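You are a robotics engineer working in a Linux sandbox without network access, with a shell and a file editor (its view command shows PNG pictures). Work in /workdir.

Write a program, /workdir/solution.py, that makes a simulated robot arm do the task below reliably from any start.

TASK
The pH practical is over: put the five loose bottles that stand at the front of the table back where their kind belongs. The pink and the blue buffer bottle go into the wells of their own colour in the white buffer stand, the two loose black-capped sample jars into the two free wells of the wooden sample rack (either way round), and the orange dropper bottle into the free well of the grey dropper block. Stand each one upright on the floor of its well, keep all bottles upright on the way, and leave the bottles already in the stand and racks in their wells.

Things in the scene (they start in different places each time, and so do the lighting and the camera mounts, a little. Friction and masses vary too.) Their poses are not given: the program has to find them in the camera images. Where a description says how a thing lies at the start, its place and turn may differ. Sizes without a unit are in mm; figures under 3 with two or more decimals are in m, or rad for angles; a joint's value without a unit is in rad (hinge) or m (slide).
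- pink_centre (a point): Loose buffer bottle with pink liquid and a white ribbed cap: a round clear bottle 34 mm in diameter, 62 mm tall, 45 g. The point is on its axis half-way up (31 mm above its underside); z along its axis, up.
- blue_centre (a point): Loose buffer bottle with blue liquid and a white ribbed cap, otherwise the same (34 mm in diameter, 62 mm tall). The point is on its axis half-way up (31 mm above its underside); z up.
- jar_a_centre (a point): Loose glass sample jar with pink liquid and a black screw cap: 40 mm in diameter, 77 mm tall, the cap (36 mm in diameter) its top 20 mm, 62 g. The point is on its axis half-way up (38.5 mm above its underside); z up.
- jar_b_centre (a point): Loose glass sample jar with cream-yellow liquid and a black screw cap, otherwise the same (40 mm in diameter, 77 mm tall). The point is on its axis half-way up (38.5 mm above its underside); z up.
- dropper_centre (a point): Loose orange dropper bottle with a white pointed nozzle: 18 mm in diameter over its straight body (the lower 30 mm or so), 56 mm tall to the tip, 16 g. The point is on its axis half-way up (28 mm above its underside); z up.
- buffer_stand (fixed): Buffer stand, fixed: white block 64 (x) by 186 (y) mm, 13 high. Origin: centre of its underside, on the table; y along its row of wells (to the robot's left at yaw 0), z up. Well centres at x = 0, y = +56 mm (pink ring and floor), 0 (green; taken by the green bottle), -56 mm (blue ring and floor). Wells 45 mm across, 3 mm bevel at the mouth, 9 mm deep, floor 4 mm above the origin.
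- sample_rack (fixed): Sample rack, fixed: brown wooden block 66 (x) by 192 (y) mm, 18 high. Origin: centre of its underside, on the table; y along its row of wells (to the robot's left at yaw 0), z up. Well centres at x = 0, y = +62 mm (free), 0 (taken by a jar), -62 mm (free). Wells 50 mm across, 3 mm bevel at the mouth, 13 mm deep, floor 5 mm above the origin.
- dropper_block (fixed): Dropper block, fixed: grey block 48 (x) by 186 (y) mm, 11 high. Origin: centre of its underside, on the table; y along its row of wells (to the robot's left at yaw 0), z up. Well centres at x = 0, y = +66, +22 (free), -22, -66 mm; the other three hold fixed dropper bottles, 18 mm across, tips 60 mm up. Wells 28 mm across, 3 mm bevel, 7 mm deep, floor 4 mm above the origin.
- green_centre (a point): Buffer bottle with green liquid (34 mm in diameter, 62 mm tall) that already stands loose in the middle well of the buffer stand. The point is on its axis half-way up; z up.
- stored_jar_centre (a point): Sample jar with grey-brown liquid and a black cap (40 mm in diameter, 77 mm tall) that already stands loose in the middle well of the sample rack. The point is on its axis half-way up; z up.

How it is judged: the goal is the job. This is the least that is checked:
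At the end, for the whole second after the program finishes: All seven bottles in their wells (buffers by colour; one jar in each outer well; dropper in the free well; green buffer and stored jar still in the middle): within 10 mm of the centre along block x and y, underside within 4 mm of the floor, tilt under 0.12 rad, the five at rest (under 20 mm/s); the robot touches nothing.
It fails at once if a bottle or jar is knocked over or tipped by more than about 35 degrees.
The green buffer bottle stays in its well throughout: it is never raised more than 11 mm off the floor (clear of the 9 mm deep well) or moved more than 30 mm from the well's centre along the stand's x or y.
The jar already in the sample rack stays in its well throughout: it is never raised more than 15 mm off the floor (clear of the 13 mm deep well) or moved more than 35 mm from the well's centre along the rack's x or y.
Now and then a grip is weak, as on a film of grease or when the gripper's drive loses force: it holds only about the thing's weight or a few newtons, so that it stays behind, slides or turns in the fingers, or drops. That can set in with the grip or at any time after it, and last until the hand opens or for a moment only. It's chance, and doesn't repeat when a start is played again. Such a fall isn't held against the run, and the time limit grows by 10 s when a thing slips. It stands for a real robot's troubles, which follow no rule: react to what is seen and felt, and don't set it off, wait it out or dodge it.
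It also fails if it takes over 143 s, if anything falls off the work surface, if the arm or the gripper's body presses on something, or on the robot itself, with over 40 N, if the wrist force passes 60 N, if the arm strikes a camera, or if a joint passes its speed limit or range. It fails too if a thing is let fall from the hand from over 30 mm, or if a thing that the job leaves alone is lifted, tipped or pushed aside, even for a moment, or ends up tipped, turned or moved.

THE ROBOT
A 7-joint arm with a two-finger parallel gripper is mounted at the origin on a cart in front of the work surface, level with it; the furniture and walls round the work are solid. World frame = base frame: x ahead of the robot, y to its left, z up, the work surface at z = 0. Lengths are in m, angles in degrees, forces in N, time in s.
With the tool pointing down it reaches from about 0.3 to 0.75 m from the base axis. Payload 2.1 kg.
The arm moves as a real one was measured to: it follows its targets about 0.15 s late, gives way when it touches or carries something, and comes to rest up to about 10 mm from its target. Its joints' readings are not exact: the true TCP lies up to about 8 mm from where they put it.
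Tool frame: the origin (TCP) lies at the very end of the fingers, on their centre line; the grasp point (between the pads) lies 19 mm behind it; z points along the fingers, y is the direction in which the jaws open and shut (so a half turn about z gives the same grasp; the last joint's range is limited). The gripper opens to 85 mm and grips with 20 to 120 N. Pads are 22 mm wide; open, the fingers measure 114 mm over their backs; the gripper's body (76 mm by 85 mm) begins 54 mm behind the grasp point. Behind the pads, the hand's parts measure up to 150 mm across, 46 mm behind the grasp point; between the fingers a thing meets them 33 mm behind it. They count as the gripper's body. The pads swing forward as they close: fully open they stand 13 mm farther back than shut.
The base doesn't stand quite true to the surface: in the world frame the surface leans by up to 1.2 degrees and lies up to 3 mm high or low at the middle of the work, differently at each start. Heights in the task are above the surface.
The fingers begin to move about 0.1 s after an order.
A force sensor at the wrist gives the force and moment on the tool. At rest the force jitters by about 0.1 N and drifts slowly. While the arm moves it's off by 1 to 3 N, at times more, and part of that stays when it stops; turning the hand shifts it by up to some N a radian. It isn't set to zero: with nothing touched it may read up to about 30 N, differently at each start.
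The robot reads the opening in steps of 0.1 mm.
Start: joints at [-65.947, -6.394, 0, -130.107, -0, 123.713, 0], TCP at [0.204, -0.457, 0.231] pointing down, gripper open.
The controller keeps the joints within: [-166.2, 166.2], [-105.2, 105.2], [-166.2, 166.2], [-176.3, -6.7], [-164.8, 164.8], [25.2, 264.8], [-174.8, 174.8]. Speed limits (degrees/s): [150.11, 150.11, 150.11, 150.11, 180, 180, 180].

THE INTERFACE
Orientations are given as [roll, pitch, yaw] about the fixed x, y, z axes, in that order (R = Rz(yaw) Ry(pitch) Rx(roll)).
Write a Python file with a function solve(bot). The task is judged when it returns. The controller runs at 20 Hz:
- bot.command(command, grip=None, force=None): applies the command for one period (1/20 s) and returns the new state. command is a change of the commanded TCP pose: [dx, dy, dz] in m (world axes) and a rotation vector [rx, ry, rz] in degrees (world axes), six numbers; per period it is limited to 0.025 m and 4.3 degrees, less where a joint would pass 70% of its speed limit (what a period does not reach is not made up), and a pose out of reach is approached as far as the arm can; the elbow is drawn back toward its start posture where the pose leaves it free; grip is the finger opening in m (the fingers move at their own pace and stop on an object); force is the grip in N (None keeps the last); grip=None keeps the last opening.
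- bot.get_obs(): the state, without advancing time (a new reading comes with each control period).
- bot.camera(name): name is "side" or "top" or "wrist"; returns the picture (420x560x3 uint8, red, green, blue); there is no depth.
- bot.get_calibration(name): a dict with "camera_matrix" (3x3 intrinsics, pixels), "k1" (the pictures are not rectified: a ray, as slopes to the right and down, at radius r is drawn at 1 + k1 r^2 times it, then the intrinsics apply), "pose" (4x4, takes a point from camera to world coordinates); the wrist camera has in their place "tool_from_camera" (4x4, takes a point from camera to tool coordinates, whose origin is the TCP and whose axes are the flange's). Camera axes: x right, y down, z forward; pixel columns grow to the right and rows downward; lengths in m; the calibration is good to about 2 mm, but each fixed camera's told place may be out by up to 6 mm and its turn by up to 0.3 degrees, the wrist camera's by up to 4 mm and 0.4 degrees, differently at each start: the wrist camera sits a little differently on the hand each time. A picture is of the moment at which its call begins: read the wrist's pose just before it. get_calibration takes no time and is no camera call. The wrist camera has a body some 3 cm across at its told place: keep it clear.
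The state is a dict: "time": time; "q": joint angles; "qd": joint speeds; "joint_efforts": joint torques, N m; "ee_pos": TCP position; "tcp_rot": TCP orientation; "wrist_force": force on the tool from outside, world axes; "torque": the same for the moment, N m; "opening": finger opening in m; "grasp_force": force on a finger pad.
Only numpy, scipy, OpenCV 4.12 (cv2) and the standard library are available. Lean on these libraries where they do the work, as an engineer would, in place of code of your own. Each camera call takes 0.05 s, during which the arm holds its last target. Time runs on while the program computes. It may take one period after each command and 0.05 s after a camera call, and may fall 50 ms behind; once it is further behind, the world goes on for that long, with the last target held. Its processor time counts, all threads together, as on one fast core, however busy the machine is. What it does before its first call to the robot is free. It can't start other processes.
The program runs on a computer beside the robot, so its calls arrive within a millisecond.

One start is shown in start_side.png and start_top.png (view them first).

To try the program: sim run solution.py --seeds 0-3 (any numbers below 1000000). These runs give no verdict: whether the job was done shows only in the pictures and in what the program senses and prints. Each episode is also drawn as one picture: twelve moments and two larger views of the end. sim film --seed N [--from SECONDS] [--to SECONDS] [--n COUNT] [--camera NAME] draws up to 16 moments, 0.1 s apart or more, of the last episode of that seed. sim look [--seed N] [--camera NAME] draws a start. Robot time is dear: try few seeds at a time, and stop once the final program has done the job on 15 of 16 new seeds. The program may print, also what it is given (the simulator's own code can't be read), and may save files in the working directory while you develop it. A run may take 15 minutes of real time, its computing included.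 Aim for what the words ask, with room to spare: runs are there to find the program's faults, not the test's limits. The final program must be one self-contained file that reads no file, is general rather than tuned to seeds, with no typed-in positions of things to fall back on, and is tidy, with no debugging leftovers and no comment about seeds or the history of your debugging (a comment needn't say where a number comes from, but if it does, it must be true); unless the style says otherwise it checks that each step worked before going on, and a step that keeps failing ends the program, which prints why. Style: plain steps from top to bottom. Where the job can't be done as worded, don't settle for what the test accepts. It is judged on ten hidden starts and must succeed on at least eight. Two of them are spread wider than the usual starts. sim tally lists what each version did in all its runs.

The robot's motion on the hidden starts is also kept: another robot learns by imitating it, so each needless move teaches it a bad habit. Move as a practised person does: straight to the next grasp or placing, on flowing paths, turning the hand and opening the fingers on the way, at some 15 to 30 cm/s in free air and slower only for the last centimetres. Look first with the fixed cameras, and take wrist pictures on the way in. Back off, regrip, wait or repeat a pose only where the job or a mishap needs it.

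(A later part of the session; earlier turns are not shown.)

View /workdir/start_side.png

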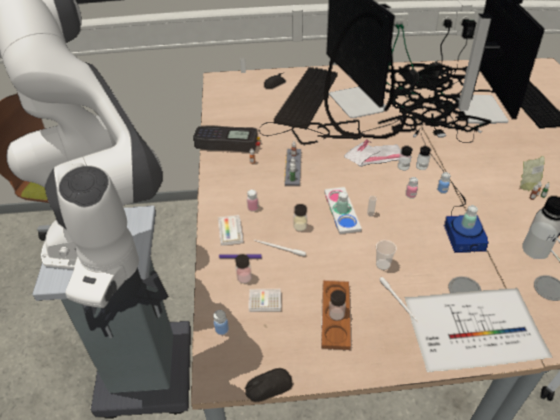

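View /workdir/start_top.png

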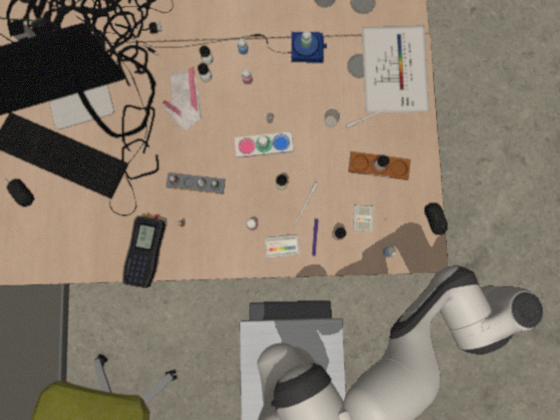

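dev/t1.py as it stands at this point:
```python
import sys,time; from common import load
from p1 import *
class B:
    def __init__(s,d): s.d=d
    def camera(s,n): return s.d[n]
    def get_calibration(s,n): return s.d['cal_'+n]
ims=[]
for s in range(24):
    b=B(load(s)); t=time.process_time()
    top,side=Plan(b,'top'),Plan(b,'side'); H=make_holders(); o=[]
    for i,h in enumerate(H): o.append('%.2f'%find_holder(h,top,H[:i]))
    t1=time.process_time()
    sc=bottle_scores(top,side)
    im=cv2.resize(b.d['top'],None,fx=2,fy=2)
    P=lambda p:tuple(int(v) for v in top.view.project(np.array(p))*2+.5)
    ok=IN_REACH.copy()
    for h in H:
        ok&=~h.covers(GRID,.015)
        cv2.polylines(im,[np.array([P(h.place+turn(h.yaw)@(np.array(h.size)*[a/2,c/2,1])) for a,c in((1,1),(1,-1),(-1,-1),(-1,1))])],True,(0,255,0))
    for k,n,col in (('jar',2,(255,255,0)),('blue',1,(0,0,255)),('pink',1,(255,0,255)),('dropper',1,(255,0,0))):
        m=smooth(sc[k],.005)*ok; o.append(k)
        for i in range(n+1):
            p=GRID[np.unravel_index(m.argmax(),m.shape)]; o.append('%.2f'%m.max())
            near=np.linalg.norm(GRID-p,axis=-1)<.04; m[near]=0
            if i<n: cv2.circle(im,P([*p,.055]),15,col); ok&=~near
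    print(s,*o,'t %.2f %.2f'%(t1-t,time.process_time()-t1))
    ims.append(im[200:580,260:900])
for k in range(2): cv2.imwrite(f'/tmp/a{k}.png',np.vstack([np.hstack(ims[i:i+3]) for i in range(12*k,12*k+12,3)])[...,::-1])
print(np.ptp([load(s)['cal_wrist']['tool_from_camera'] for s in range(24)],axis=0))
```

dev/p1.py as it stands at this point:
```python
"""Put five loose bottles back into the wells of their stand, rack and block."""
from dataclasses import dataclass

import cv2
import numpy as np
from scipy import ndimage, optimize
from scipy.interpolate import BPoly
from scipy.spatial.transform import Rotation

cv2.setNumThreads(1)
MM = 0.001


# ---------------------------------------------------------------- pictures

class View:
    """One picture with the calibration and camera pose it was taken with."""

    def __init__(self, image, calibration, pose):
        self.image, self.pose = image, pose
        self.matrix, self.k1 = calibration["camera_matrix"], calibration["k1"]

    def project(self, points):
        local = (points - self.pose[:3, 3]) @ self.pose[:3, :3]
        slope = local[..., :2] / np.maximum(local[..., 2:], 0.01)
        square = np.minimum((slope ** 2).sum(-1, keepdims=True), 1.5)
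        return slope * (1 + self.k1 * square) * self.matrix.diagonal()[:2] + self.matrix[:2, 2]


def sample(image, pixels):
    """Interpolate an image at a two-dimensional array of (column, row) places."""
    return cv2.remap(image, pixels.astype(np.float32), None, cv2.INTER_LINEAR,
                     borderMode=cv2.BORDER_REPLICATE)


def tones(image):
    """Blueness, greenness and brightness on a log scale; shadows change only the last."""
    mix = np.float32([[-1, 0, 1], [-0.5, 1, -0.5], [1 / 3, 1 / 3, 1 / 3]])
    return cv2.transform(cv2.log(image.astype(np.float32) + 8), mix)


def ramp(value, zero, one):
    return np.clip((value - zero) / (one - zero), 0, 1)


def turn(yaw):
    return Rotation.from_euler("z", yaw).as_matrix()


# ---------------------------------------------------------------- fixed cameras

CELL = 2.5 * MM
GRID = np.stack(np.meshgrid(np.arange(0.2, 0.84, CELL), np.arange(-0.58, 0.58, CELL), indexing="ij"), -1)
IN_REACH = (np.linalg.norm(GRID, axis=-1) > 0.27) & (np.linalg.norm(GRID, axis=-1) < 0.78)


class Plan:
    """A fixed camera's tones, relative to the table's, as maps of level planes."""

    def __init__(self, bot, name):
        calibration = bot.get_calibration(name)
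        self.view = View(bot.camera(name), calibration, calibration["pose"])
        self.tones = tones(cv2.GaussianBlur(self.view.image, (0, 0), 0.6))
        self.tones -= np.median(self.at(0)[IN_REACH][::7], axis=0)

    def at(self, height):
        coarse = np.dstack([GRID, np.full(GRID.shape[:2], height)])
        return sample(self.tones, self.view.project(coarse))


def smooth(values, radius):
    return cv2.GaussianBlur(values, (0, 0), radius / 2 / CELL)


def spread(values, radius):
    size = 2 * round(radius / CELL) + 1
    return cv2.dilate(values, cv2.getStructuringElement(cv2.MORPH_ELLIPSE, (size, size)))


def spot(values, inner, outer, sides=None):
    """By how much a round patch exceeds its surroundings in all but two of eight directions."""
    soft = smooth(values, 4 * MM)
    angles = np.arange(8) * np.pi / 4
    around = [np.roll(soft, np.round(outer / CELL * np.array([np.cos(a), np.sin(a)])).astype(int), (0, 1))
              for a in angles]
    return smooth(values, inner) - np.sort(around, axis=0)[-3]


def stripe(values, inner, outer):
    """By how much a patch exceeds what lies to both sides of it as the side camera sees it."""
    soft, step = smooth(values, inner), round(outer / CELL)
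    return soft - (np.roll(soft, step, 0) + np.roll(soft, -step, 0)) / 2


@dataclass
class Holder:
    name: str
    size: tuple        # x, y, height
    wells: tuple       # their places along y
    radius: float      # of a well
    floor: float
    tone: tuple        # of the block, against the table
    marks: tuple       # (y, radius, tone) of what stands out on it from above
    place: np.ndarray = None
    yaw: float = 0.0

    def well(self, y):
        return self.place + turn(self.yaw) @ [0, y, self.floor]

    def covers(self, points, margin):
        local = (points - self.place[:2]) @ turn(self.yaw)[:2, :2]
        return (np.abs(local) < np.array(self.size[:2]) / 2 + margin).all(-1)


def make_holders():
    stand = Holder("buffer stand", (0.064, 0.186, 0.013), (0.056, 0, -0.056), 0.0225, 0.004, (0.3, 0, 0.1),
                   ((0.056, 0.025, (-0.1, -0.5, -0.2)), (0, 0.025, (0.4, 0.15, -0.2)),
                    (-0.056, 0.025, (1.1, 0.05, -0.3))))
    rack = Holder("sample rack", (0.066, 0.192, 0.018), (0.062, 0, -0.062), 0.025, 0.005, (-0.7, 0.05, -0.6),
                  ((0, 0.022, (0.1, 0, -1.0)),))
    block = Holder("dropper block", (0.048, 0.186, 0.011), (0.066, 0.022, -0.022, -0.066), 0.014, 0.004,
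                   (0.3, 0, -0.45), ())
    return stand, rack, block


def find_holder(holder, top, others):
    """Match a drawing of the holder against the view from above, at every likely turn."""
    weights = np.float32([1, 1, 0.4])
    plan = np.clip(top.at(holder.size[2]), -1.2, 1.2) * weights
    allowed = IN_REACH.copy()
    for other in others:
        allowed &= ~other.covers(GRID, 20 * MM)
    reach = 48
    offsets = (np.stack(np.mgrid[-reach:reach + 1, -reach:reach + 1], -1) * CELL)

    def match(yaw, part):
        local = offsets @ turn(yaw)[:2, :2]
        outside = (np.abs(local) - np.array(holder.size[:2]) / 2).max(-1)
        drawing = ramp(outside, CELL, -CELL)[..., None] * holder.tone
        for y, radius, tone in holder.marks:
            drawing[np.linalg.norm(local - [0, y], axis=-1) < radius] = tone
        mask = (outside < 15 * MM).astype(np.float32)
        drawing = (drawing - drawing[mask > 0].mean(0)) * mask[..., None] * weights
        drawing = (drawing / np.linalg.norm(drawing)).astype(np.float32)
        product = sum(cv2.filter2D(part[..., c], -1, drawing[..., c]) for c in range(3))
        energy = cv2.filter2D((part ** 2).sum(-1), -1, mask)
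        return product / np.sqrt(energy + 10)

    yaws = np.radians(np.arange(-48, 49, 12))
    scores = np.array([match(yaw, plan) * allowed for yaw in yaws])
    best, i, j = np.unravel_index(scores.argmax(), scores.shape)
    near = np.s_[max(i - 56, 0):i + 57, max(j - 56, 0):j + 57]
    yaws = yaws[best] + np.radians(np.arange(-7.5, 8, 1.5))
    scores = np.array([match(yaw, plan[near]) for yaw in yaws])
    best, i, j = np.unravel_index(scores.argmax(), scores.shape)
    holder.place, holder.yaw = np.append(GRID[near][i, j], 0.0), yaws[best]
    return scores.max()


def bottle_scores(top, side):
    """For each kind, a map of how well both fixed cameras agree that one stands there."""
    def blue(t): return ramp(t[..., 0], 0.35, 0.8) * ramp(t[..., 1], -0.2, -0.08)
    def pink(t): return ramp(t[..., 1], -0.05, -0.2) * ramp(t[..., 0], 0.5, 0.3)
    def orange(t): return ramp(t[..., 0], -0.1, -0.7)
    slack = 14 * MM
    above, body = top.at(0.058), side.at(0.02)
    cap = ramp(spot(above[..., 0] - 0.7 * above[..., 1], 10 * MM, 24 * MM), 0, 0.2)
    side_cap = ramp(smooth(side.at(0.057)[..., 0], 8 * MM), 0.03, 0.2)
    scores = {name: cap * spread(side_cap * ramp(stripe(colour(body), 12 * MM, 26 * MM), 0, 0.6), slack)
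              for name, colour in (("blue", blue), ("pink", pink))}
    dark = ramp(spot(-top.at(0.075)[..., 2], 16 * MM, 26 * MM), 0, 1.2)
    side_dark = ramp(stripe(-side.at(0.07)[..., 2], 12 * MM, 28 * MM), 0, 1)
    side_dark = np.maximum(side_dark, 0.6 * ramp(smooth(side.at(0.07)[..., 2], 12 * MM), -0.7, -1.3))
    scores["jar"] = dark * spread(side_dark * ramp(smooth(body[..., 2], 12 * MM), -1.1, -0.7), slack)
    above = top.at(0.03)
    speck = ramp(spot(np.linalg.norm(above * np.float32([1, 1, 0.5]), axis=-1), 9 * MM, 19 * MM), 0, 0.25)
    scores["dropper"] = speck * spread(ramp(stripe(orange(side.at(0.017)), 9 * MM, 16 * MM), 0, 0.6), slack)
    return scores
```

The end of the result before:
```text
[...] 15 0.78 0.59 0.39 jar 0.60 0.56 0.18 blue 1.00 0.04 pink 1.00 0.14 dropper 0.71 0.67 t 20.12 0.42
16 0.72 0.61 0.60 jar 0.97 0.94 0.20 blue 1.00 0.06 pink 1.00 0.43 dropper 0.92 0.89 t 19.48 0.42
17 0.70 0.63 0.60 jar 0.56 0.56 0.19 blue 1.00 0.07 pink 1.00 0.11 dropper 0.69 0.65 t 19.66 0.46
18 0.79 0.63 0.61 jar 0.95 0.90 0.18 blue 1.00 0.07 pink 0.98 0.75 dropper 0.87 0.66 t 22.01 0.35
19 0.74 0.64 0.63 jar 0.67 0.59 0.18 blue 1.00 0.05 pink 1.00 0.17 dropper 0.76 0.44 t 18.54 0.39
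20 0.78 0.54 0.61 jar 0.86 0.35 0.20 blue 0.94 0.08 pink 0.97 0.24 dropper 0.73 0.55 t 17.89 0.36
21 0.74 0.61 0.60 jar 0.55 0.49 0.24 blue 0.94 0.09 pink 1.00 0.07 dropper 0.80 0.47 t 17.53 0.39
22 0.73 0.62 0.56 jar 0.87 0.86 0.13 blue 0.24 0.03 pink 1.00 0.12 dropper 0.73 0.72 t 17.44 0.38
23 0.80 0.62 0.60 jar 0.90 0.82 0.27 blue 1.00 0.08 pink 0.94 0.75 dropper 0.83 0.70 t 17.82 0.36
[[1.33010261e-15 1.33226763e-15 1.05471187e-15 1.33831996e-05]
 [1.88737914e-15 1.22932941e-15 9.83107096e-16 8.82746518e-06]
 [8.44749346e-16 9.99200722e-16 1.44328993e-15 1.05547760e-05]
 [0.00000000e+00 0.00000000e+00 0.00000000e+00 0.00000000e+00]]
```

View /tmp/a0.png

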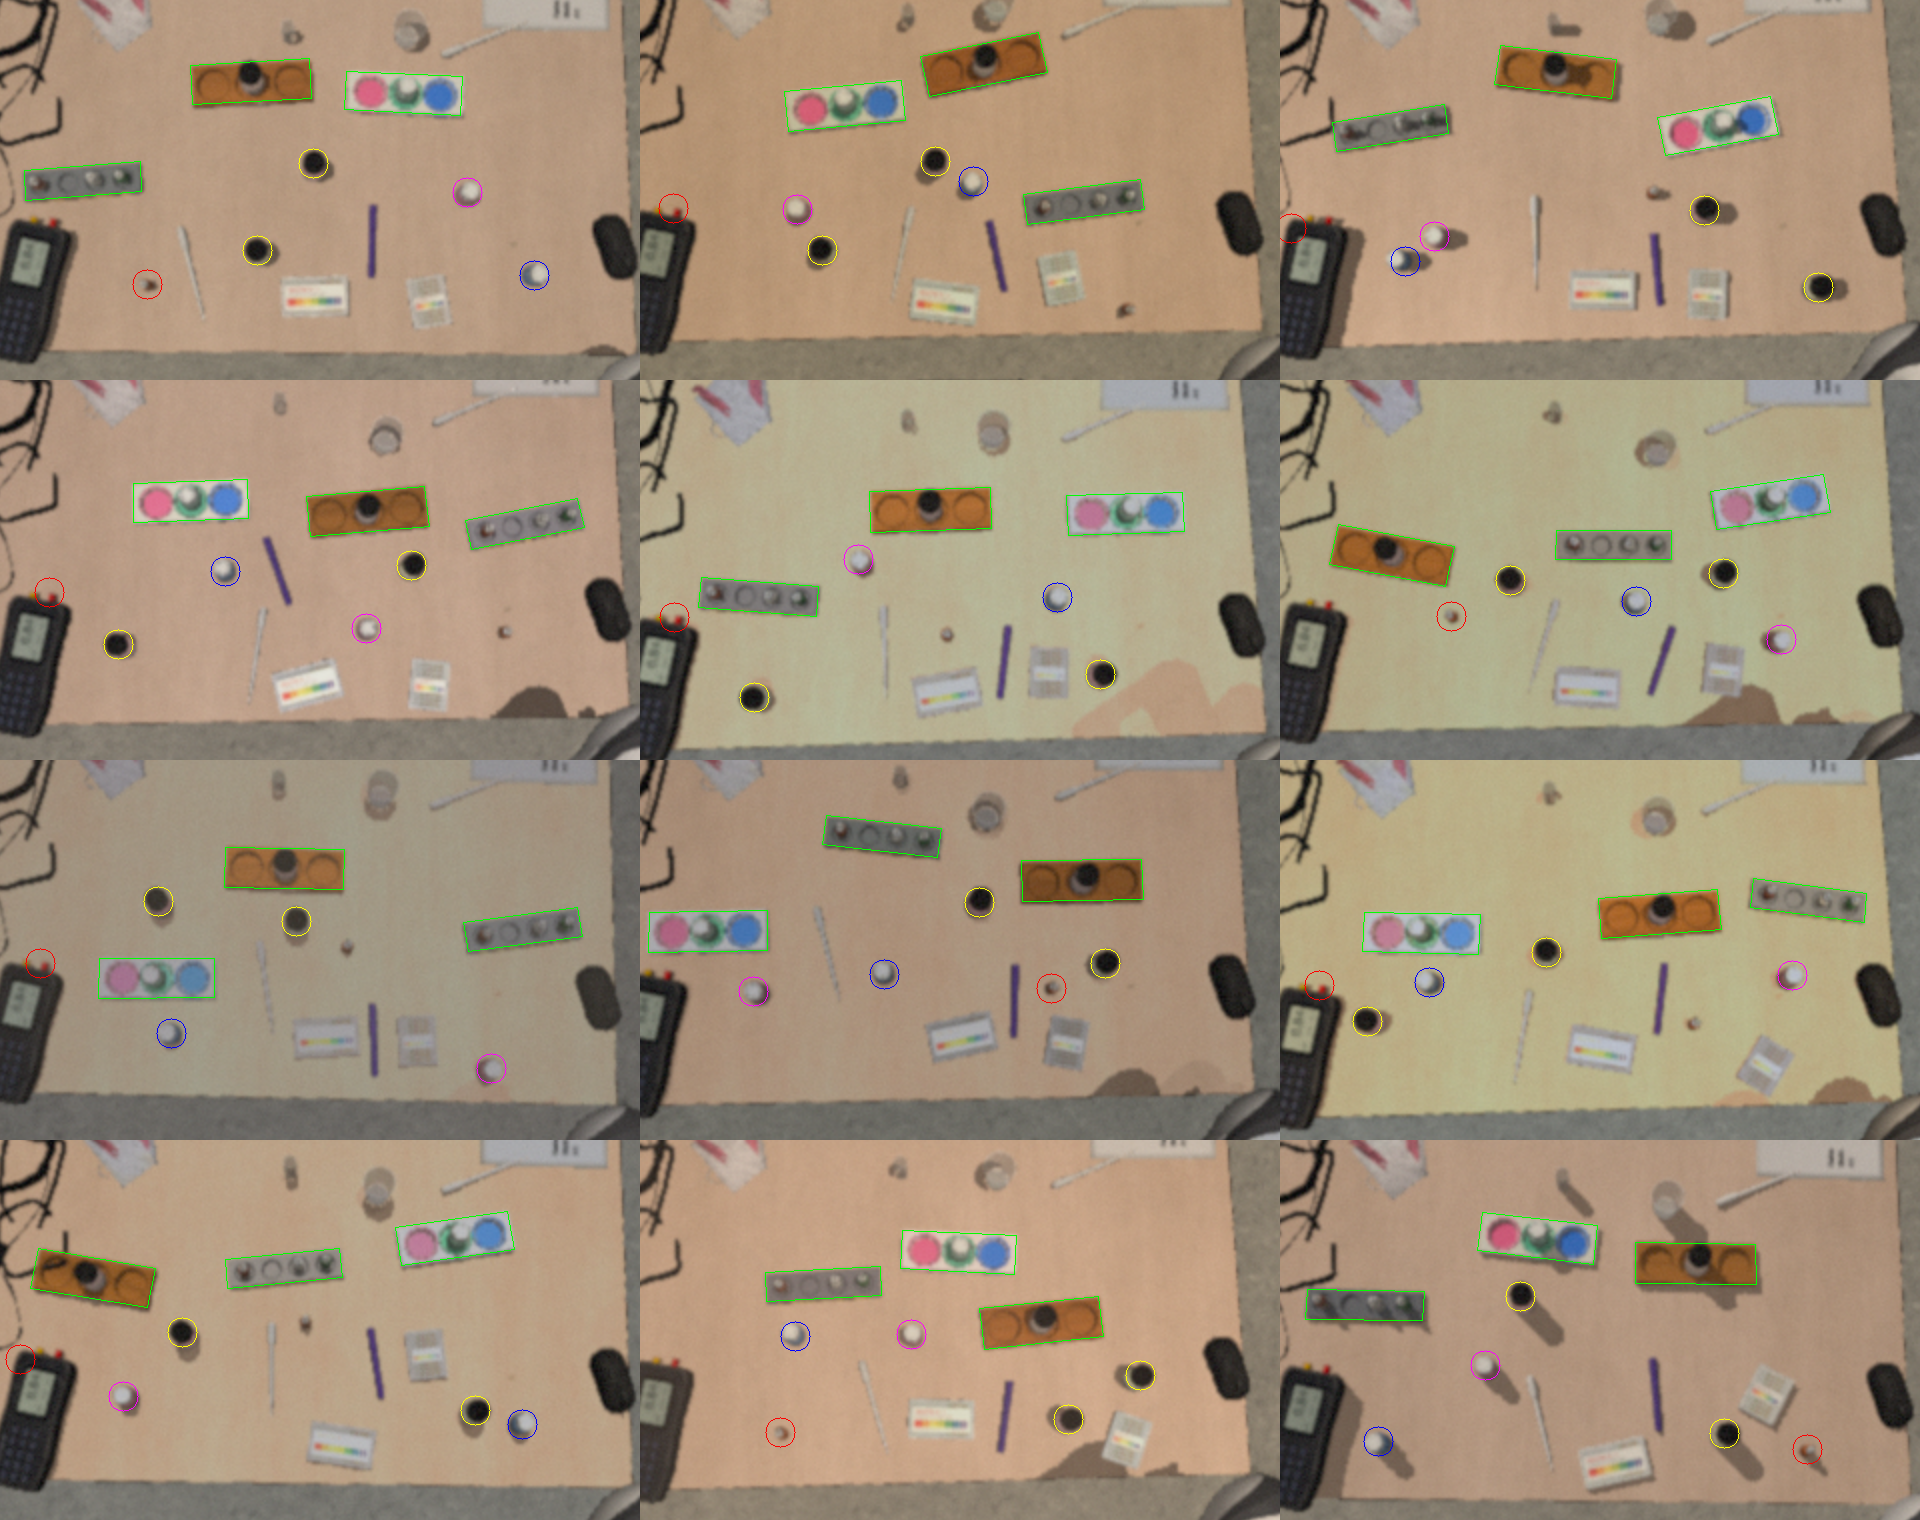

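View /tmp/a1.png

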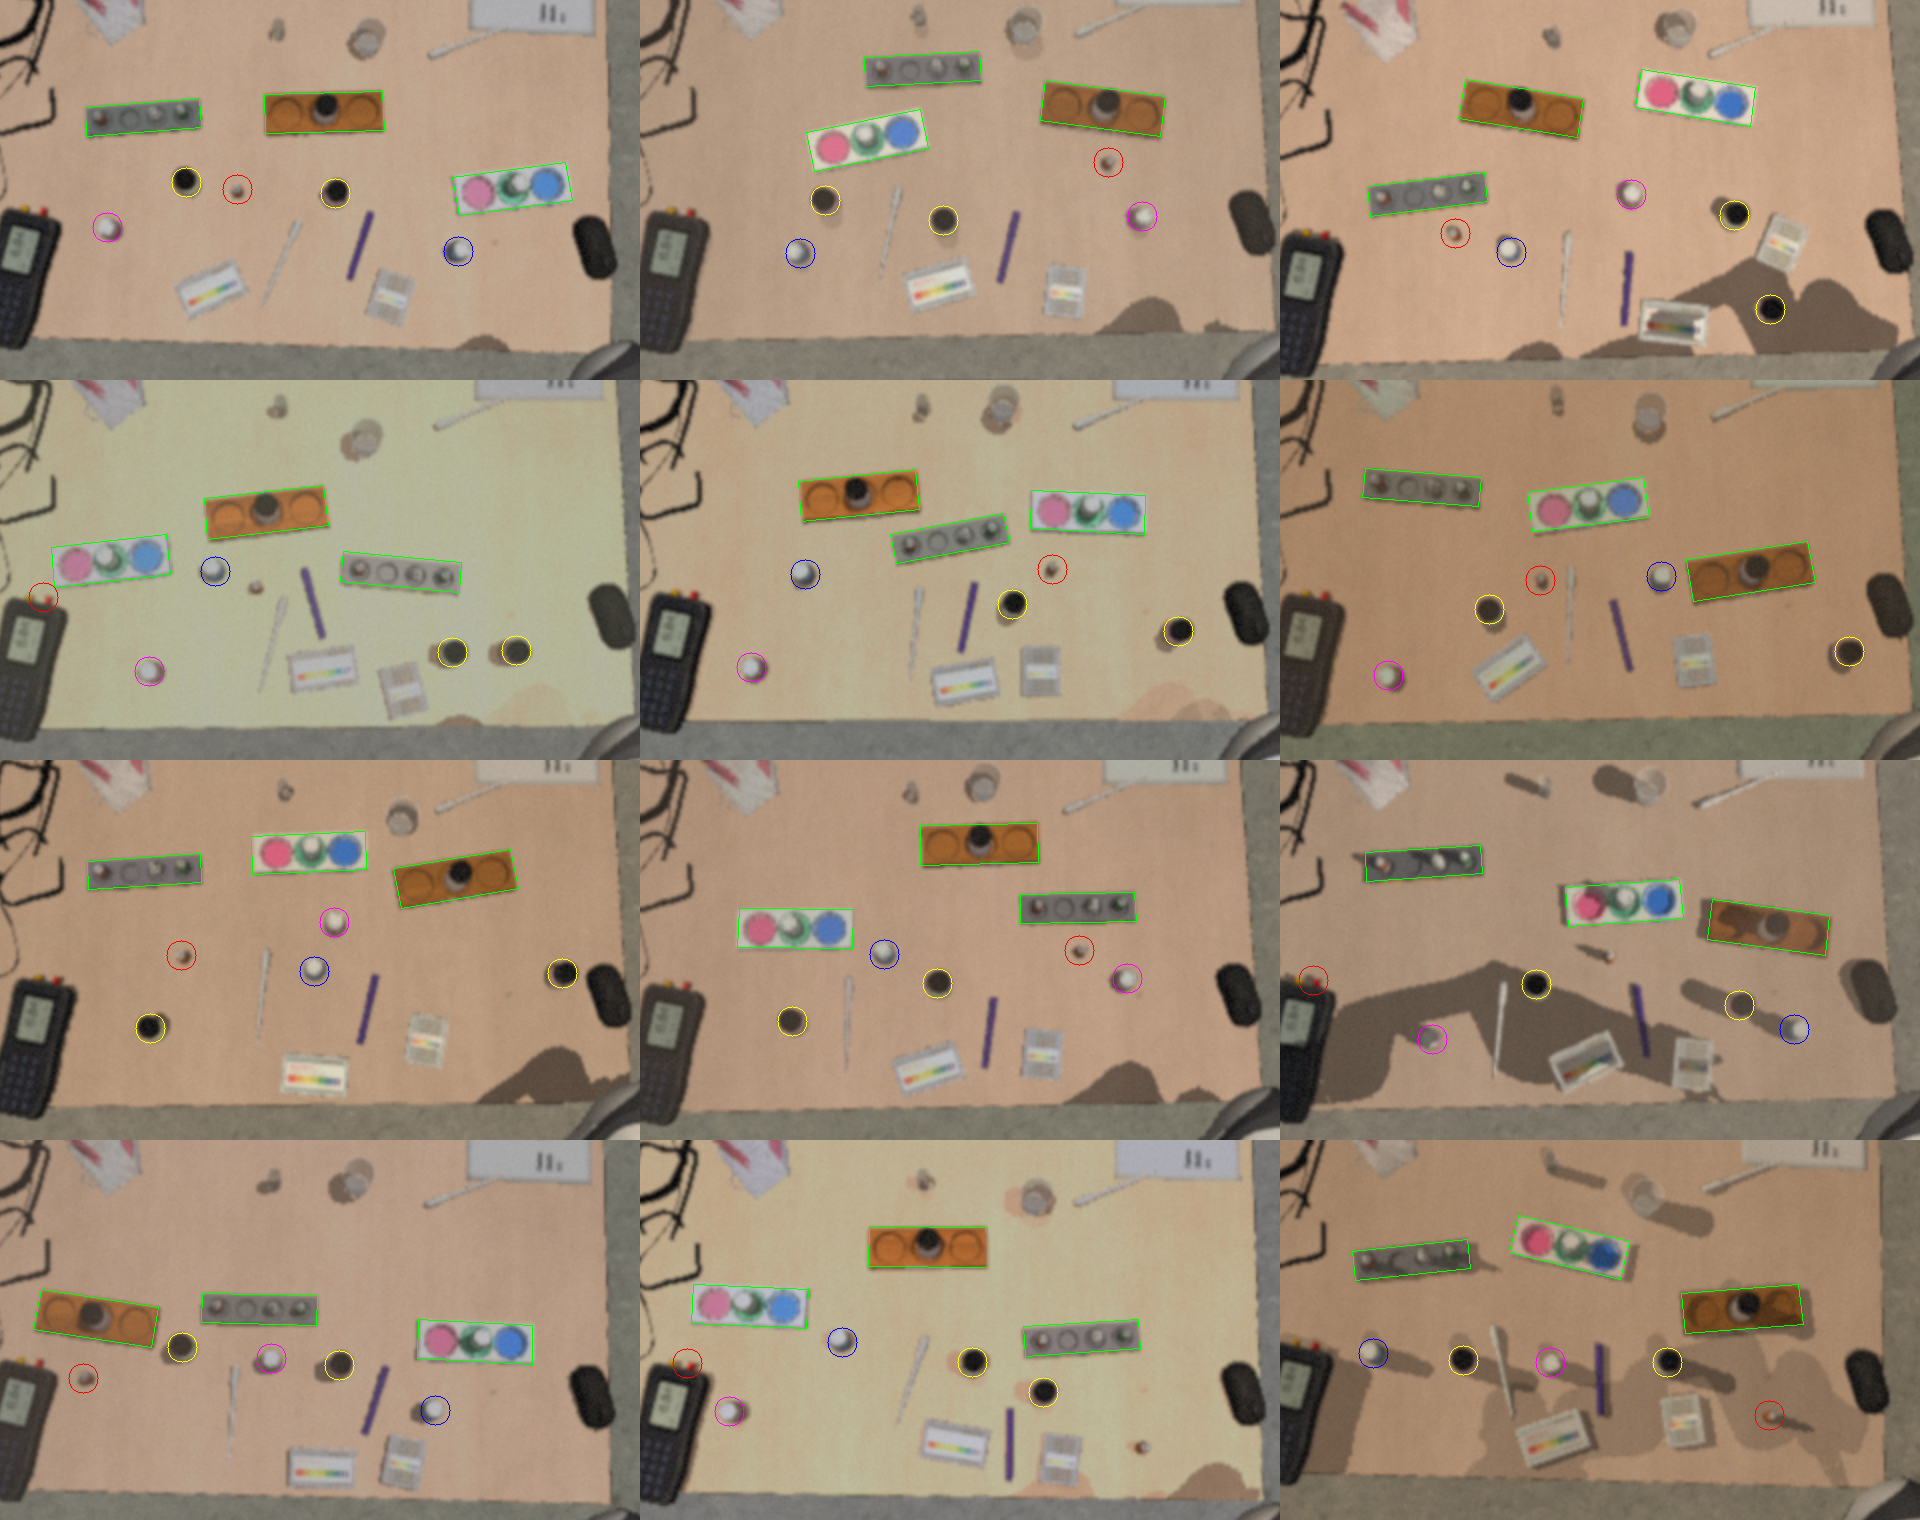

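```bash
cd /workdir/dev; python3 - <<'E'
s=open('p1.py').read()
a=s.index('def find_holder'); b=s.index('def bottle_scores')
s=s[:a]+'''def find_holder(holder, top, others):
    """Match a drawing of the holder against the view from above: coarsely everywhere, then finely."""
    weights, half = np.float32([1, 1, 0.4]), 44
    plan = np.clip(top.at(holder.size[2]), -1.2, 1.2) * weights
    plan = cv2.copyMakeBorder(plan, half, half, half, half, cv2.BORDER_REPLICATE)
    allowed = IN_REACH.copy()
    for other in others:
        allowed &= ~other.covers(GRID, 20 * MM)
    offsets = np.stack(np.mgrid[-half:half + 1, -half:half + 1], -1) * CELL
    outside = (np.abs(offsets) - np.array(holder.size[:2]) / 2).max(-1)
    drawing = ramp(outside, CELL, -CELL)[..., None] * holder.tone
    for y, radius, tone in holder.marks:
        drawing[np.linalg.norm(offsets - [0, y], axis=-1) < radius] = tone
    mask = outside < 15 * MM
    drawing = (drawing - drawing[mask].mean(0)) * mask[..., None] * weights
    drawing = np.dstack([drawing / np.linalg.norm(drawing), mask]).astype(np.float32)

    def best_match(part, step, yaws, where):
        part = np.ascontiguousarray(part[::step, ::step])
        energy, scores = cv2.transform(part ** 2, np.ones((1, 3))), []
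        for yaw in yaws:
            turned = cv2.warpAffine(drawing, cv2.getRotationMatrix2D((half, half), np.degrees(yaw), 1),
                                    drawing.shape[:2])[::step, ::step]
            product = cv2.matchTemplate(part, turned[..., :3].copy(), cv2.TM_CCORR)
            total = cv2.matchTemplate(energy, turned[..., 3].copy(), cv2.TM_CCORR)
            scores.append(step * product / np.sqrt(total + 10 / step ** 2) * where)
        k, i, j = np.unravel_index(np.argmax(scores), np.shape(scores))
        return yaws[k], i * step, j * step, np.max(scores)

    yaw, i, j, _ = best_match(plan, 4, np.radians(np.arange(-72, 73, 12)), allowed[::4, ::4])
    i, j = max(i - 6, 0), max(j - 6, 0)
    part = plan[i:i + 2 * half + 13, j:j + 2 * half + 13]
    holder.yaw, di, dj, score = best_match(part, 1, yaw + np.radians(np.arange(-10, 11, 2)), 1)
    holder.place = np.append(GRID[i + di, j + dj], 0.0)
    return score


def clutter_map(top, side):
    """Where both fixed cameras see something other than bare table, lit or shaded."""
    def odd(t): return np.maximum(ramp(np.hypot(t[..., 0], t[..., 1]), 0.08, 0.18), ramp(t[..., 2], -0.9, -1.2))
    above = top.at(0.015)
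    return np.minimum(np.maximum(odd(above), ramp(above[..., 2], -0.3, -0.6)), odd(side.at(0.015)))


'''+s[b:]
s=s.replace('''    cap = ramp(spot(above[..., 0] - 0.7 * above[..., 1], 10 * MM, 24 * MM), 0, 0.2)
''','''    cap = ramp(spot(above[..., 0] - above[..., 1], 10 * MM, 26 * MM), 0, 0.2)
    cap *= ramp(smooth(above[..., 1], 8 * MM), -0.28, -0.18)
''')
s=s.replace('''    scores["dropper"] = speck *''','''    speck *= ramp(smooth(clutter_map(top, side), 40 * MM), 0.35, 0.2)
    scores["dropper"] = speck *''')
open('p1.py','w').write(s)
E
python3 t1.py
```

View /tmp/a0.png

```text
0 0.78 0.62 0.60 jar 0.94 0.87 0.26 blue 0.98 0.05 pink 0.94 0.68 dropper 0.93 0.27 t 2.17 0.27
1 0.79 0.64 0.63 jar 0.98 0.92 0.25 blue 0.95 0.11 pink 0.96 0.21 dropper 0.81 0.18 t 2.34 0.34
2 0.78 0.62 0.56 jar 0.95 0.88 0.21 blue 1.00 0.04 pink 0.98 0.74 dropper 0.70 0.24 t 2.32 0.29
3 0.78 0.65 0.60 jar 0.97 0.91 0.23 blue 1.00 0.05 pink 0.99 0.24 dropper 0.68 0.12 t 2.29 0.31
4 0.75 0.63 0.59 jar 0.97 0.97 0.17 blue 0.46 0.03 pink 1.00 0.21 dropper 0.61 0.11 t 2.16 0.24
5 0.72 0.60 0.48 jar 0.93 0.93 0.22 blue 0.85 0.05 pink 1.00 0.95 dropper 0.94 0.24 t 2.19 0.25
6 0.72 0.60 0.59 jar 0.56 0.54 0.16 blue 1.00 0.05 pink 1.00 0.21 dropper 0.63 0.21 t 2.13 0.24
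7 0.73 0.64 0.63 jar 0.95 0.92 0.16 blue 0.53 0.07 pink 1.00 0.26 dropper 0.79 0.18 t 2.13 0.26
8 0.69 0.63 0.56 jar 0.94 0.44 0.16 blue 0.31 0.04 pink 1.00 0.12 dropper 0.72 0.33 t 2.16 0.23
9 0.69 0.60 0.58 jar 0.96 0.92 0.19 blue 0.51 0.07 pink 1.00 0.25 dropper 0.73 0.45 t 2.21 0.22
10 0.78 0.64 0.61 jar 0.45 0.45 0.12 blue 0.34 0.02 pink 0.86 0.07 dropper 0.56 0.21 t 2.14 0.22
11 0.78 0.62 0.55 jar 0.86 0.85 0.17 blue 0.65 0.02 pink 0.97 0.06 dropper 0.59 0.35 t 2.13 0.21
12 0.70 0.64 0.63 jar 0.99 0.93 0.29 blue 1.00 0.10 pink 1.00 0.73 dropper 0.77 0.33 t 2.16 0.23
13 0.78 0.62 0.59 jar 0.61 0.59 0.23 blue 1.00 0.04 pink 0.94 0.17 dropper 0.76 0.26 t 2.14 0.24
14 0.79 0.63 0.63 jar 0.96 0.85 0.30 blue 1.00 0.12 pink 0.97 0.46 dropper 0.75 0.02 t 2.15 0.24
15 0.78 0.59 0.38 jar 0.60 0.56 0.18 blue 1.00 0.05 pink 1.00 0.15 dropper 0.67 0.02 t 2.14 0.23
16 0.72 0.62 0.59 jar 0.97 0.94 0.20 blue 1.00 0.06 pink 1.00 0.52 dropper 0.92 0.09 t 2.10 0.20
17 0.70 0.63 0.60 jar 0.56 0.56 0.19 blue 1.00 0.07 pink 1.00 0.11 dropper 0.69 0.14 t 2.26 0.28
18 0.79 0.63 0.61 jar 0.95 0.90 0.18 blue 1.00 0.07 pink 0.97 0.84 dropper 0.87 0.18 t 2.09 0.24
19 0.74 0.64 0.63 jar 0.67 0.59 0.18 blue 1.00 0.06 pink 0.99 0.16 dropper 0.76 0.16 t 2.09 0.21
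20 0.78 0.55 0.61 jar 0.86 0.35 0.20 blue 0.92 0.08 pink 0.97 0.31 dropper 0.55 0.04 t 2.09 0.28
21 0.74 0.61 0.60 jar 0.55 0.49 0.24 blue 0.94 0.09 pink 1.00 0.09 dropper 0.80 0.23 t 2.10 0.21
22 0.73 0.62 0.56 jar 0.87 0.86 0.13 blue 0.24 0.04 pink 1.00 0.13 dropper 0.72 0.56 t 2.10 0.24
23 0.79 0.63 0.60 jar 0.90 0.82 0.27 blue 0.99 0.08 pink 0.92 0.84 dropper 0.83 0.14 t 2.11 0.23
[[1.33010261e-15 1.33226763e-15 1.05471187e-15 1.33831996e-05]
 [1.88737914e-15 1.22932941e-15 9.83107096e-16 8.82746518e-06]
 [8.44749346e-16 9.99200722e-16 1.44328993e-15 1.05547760e-05]
 [0.00000000e+00 0.00000000e+00 0.00000000e+00 0.00000000e+00]]
```

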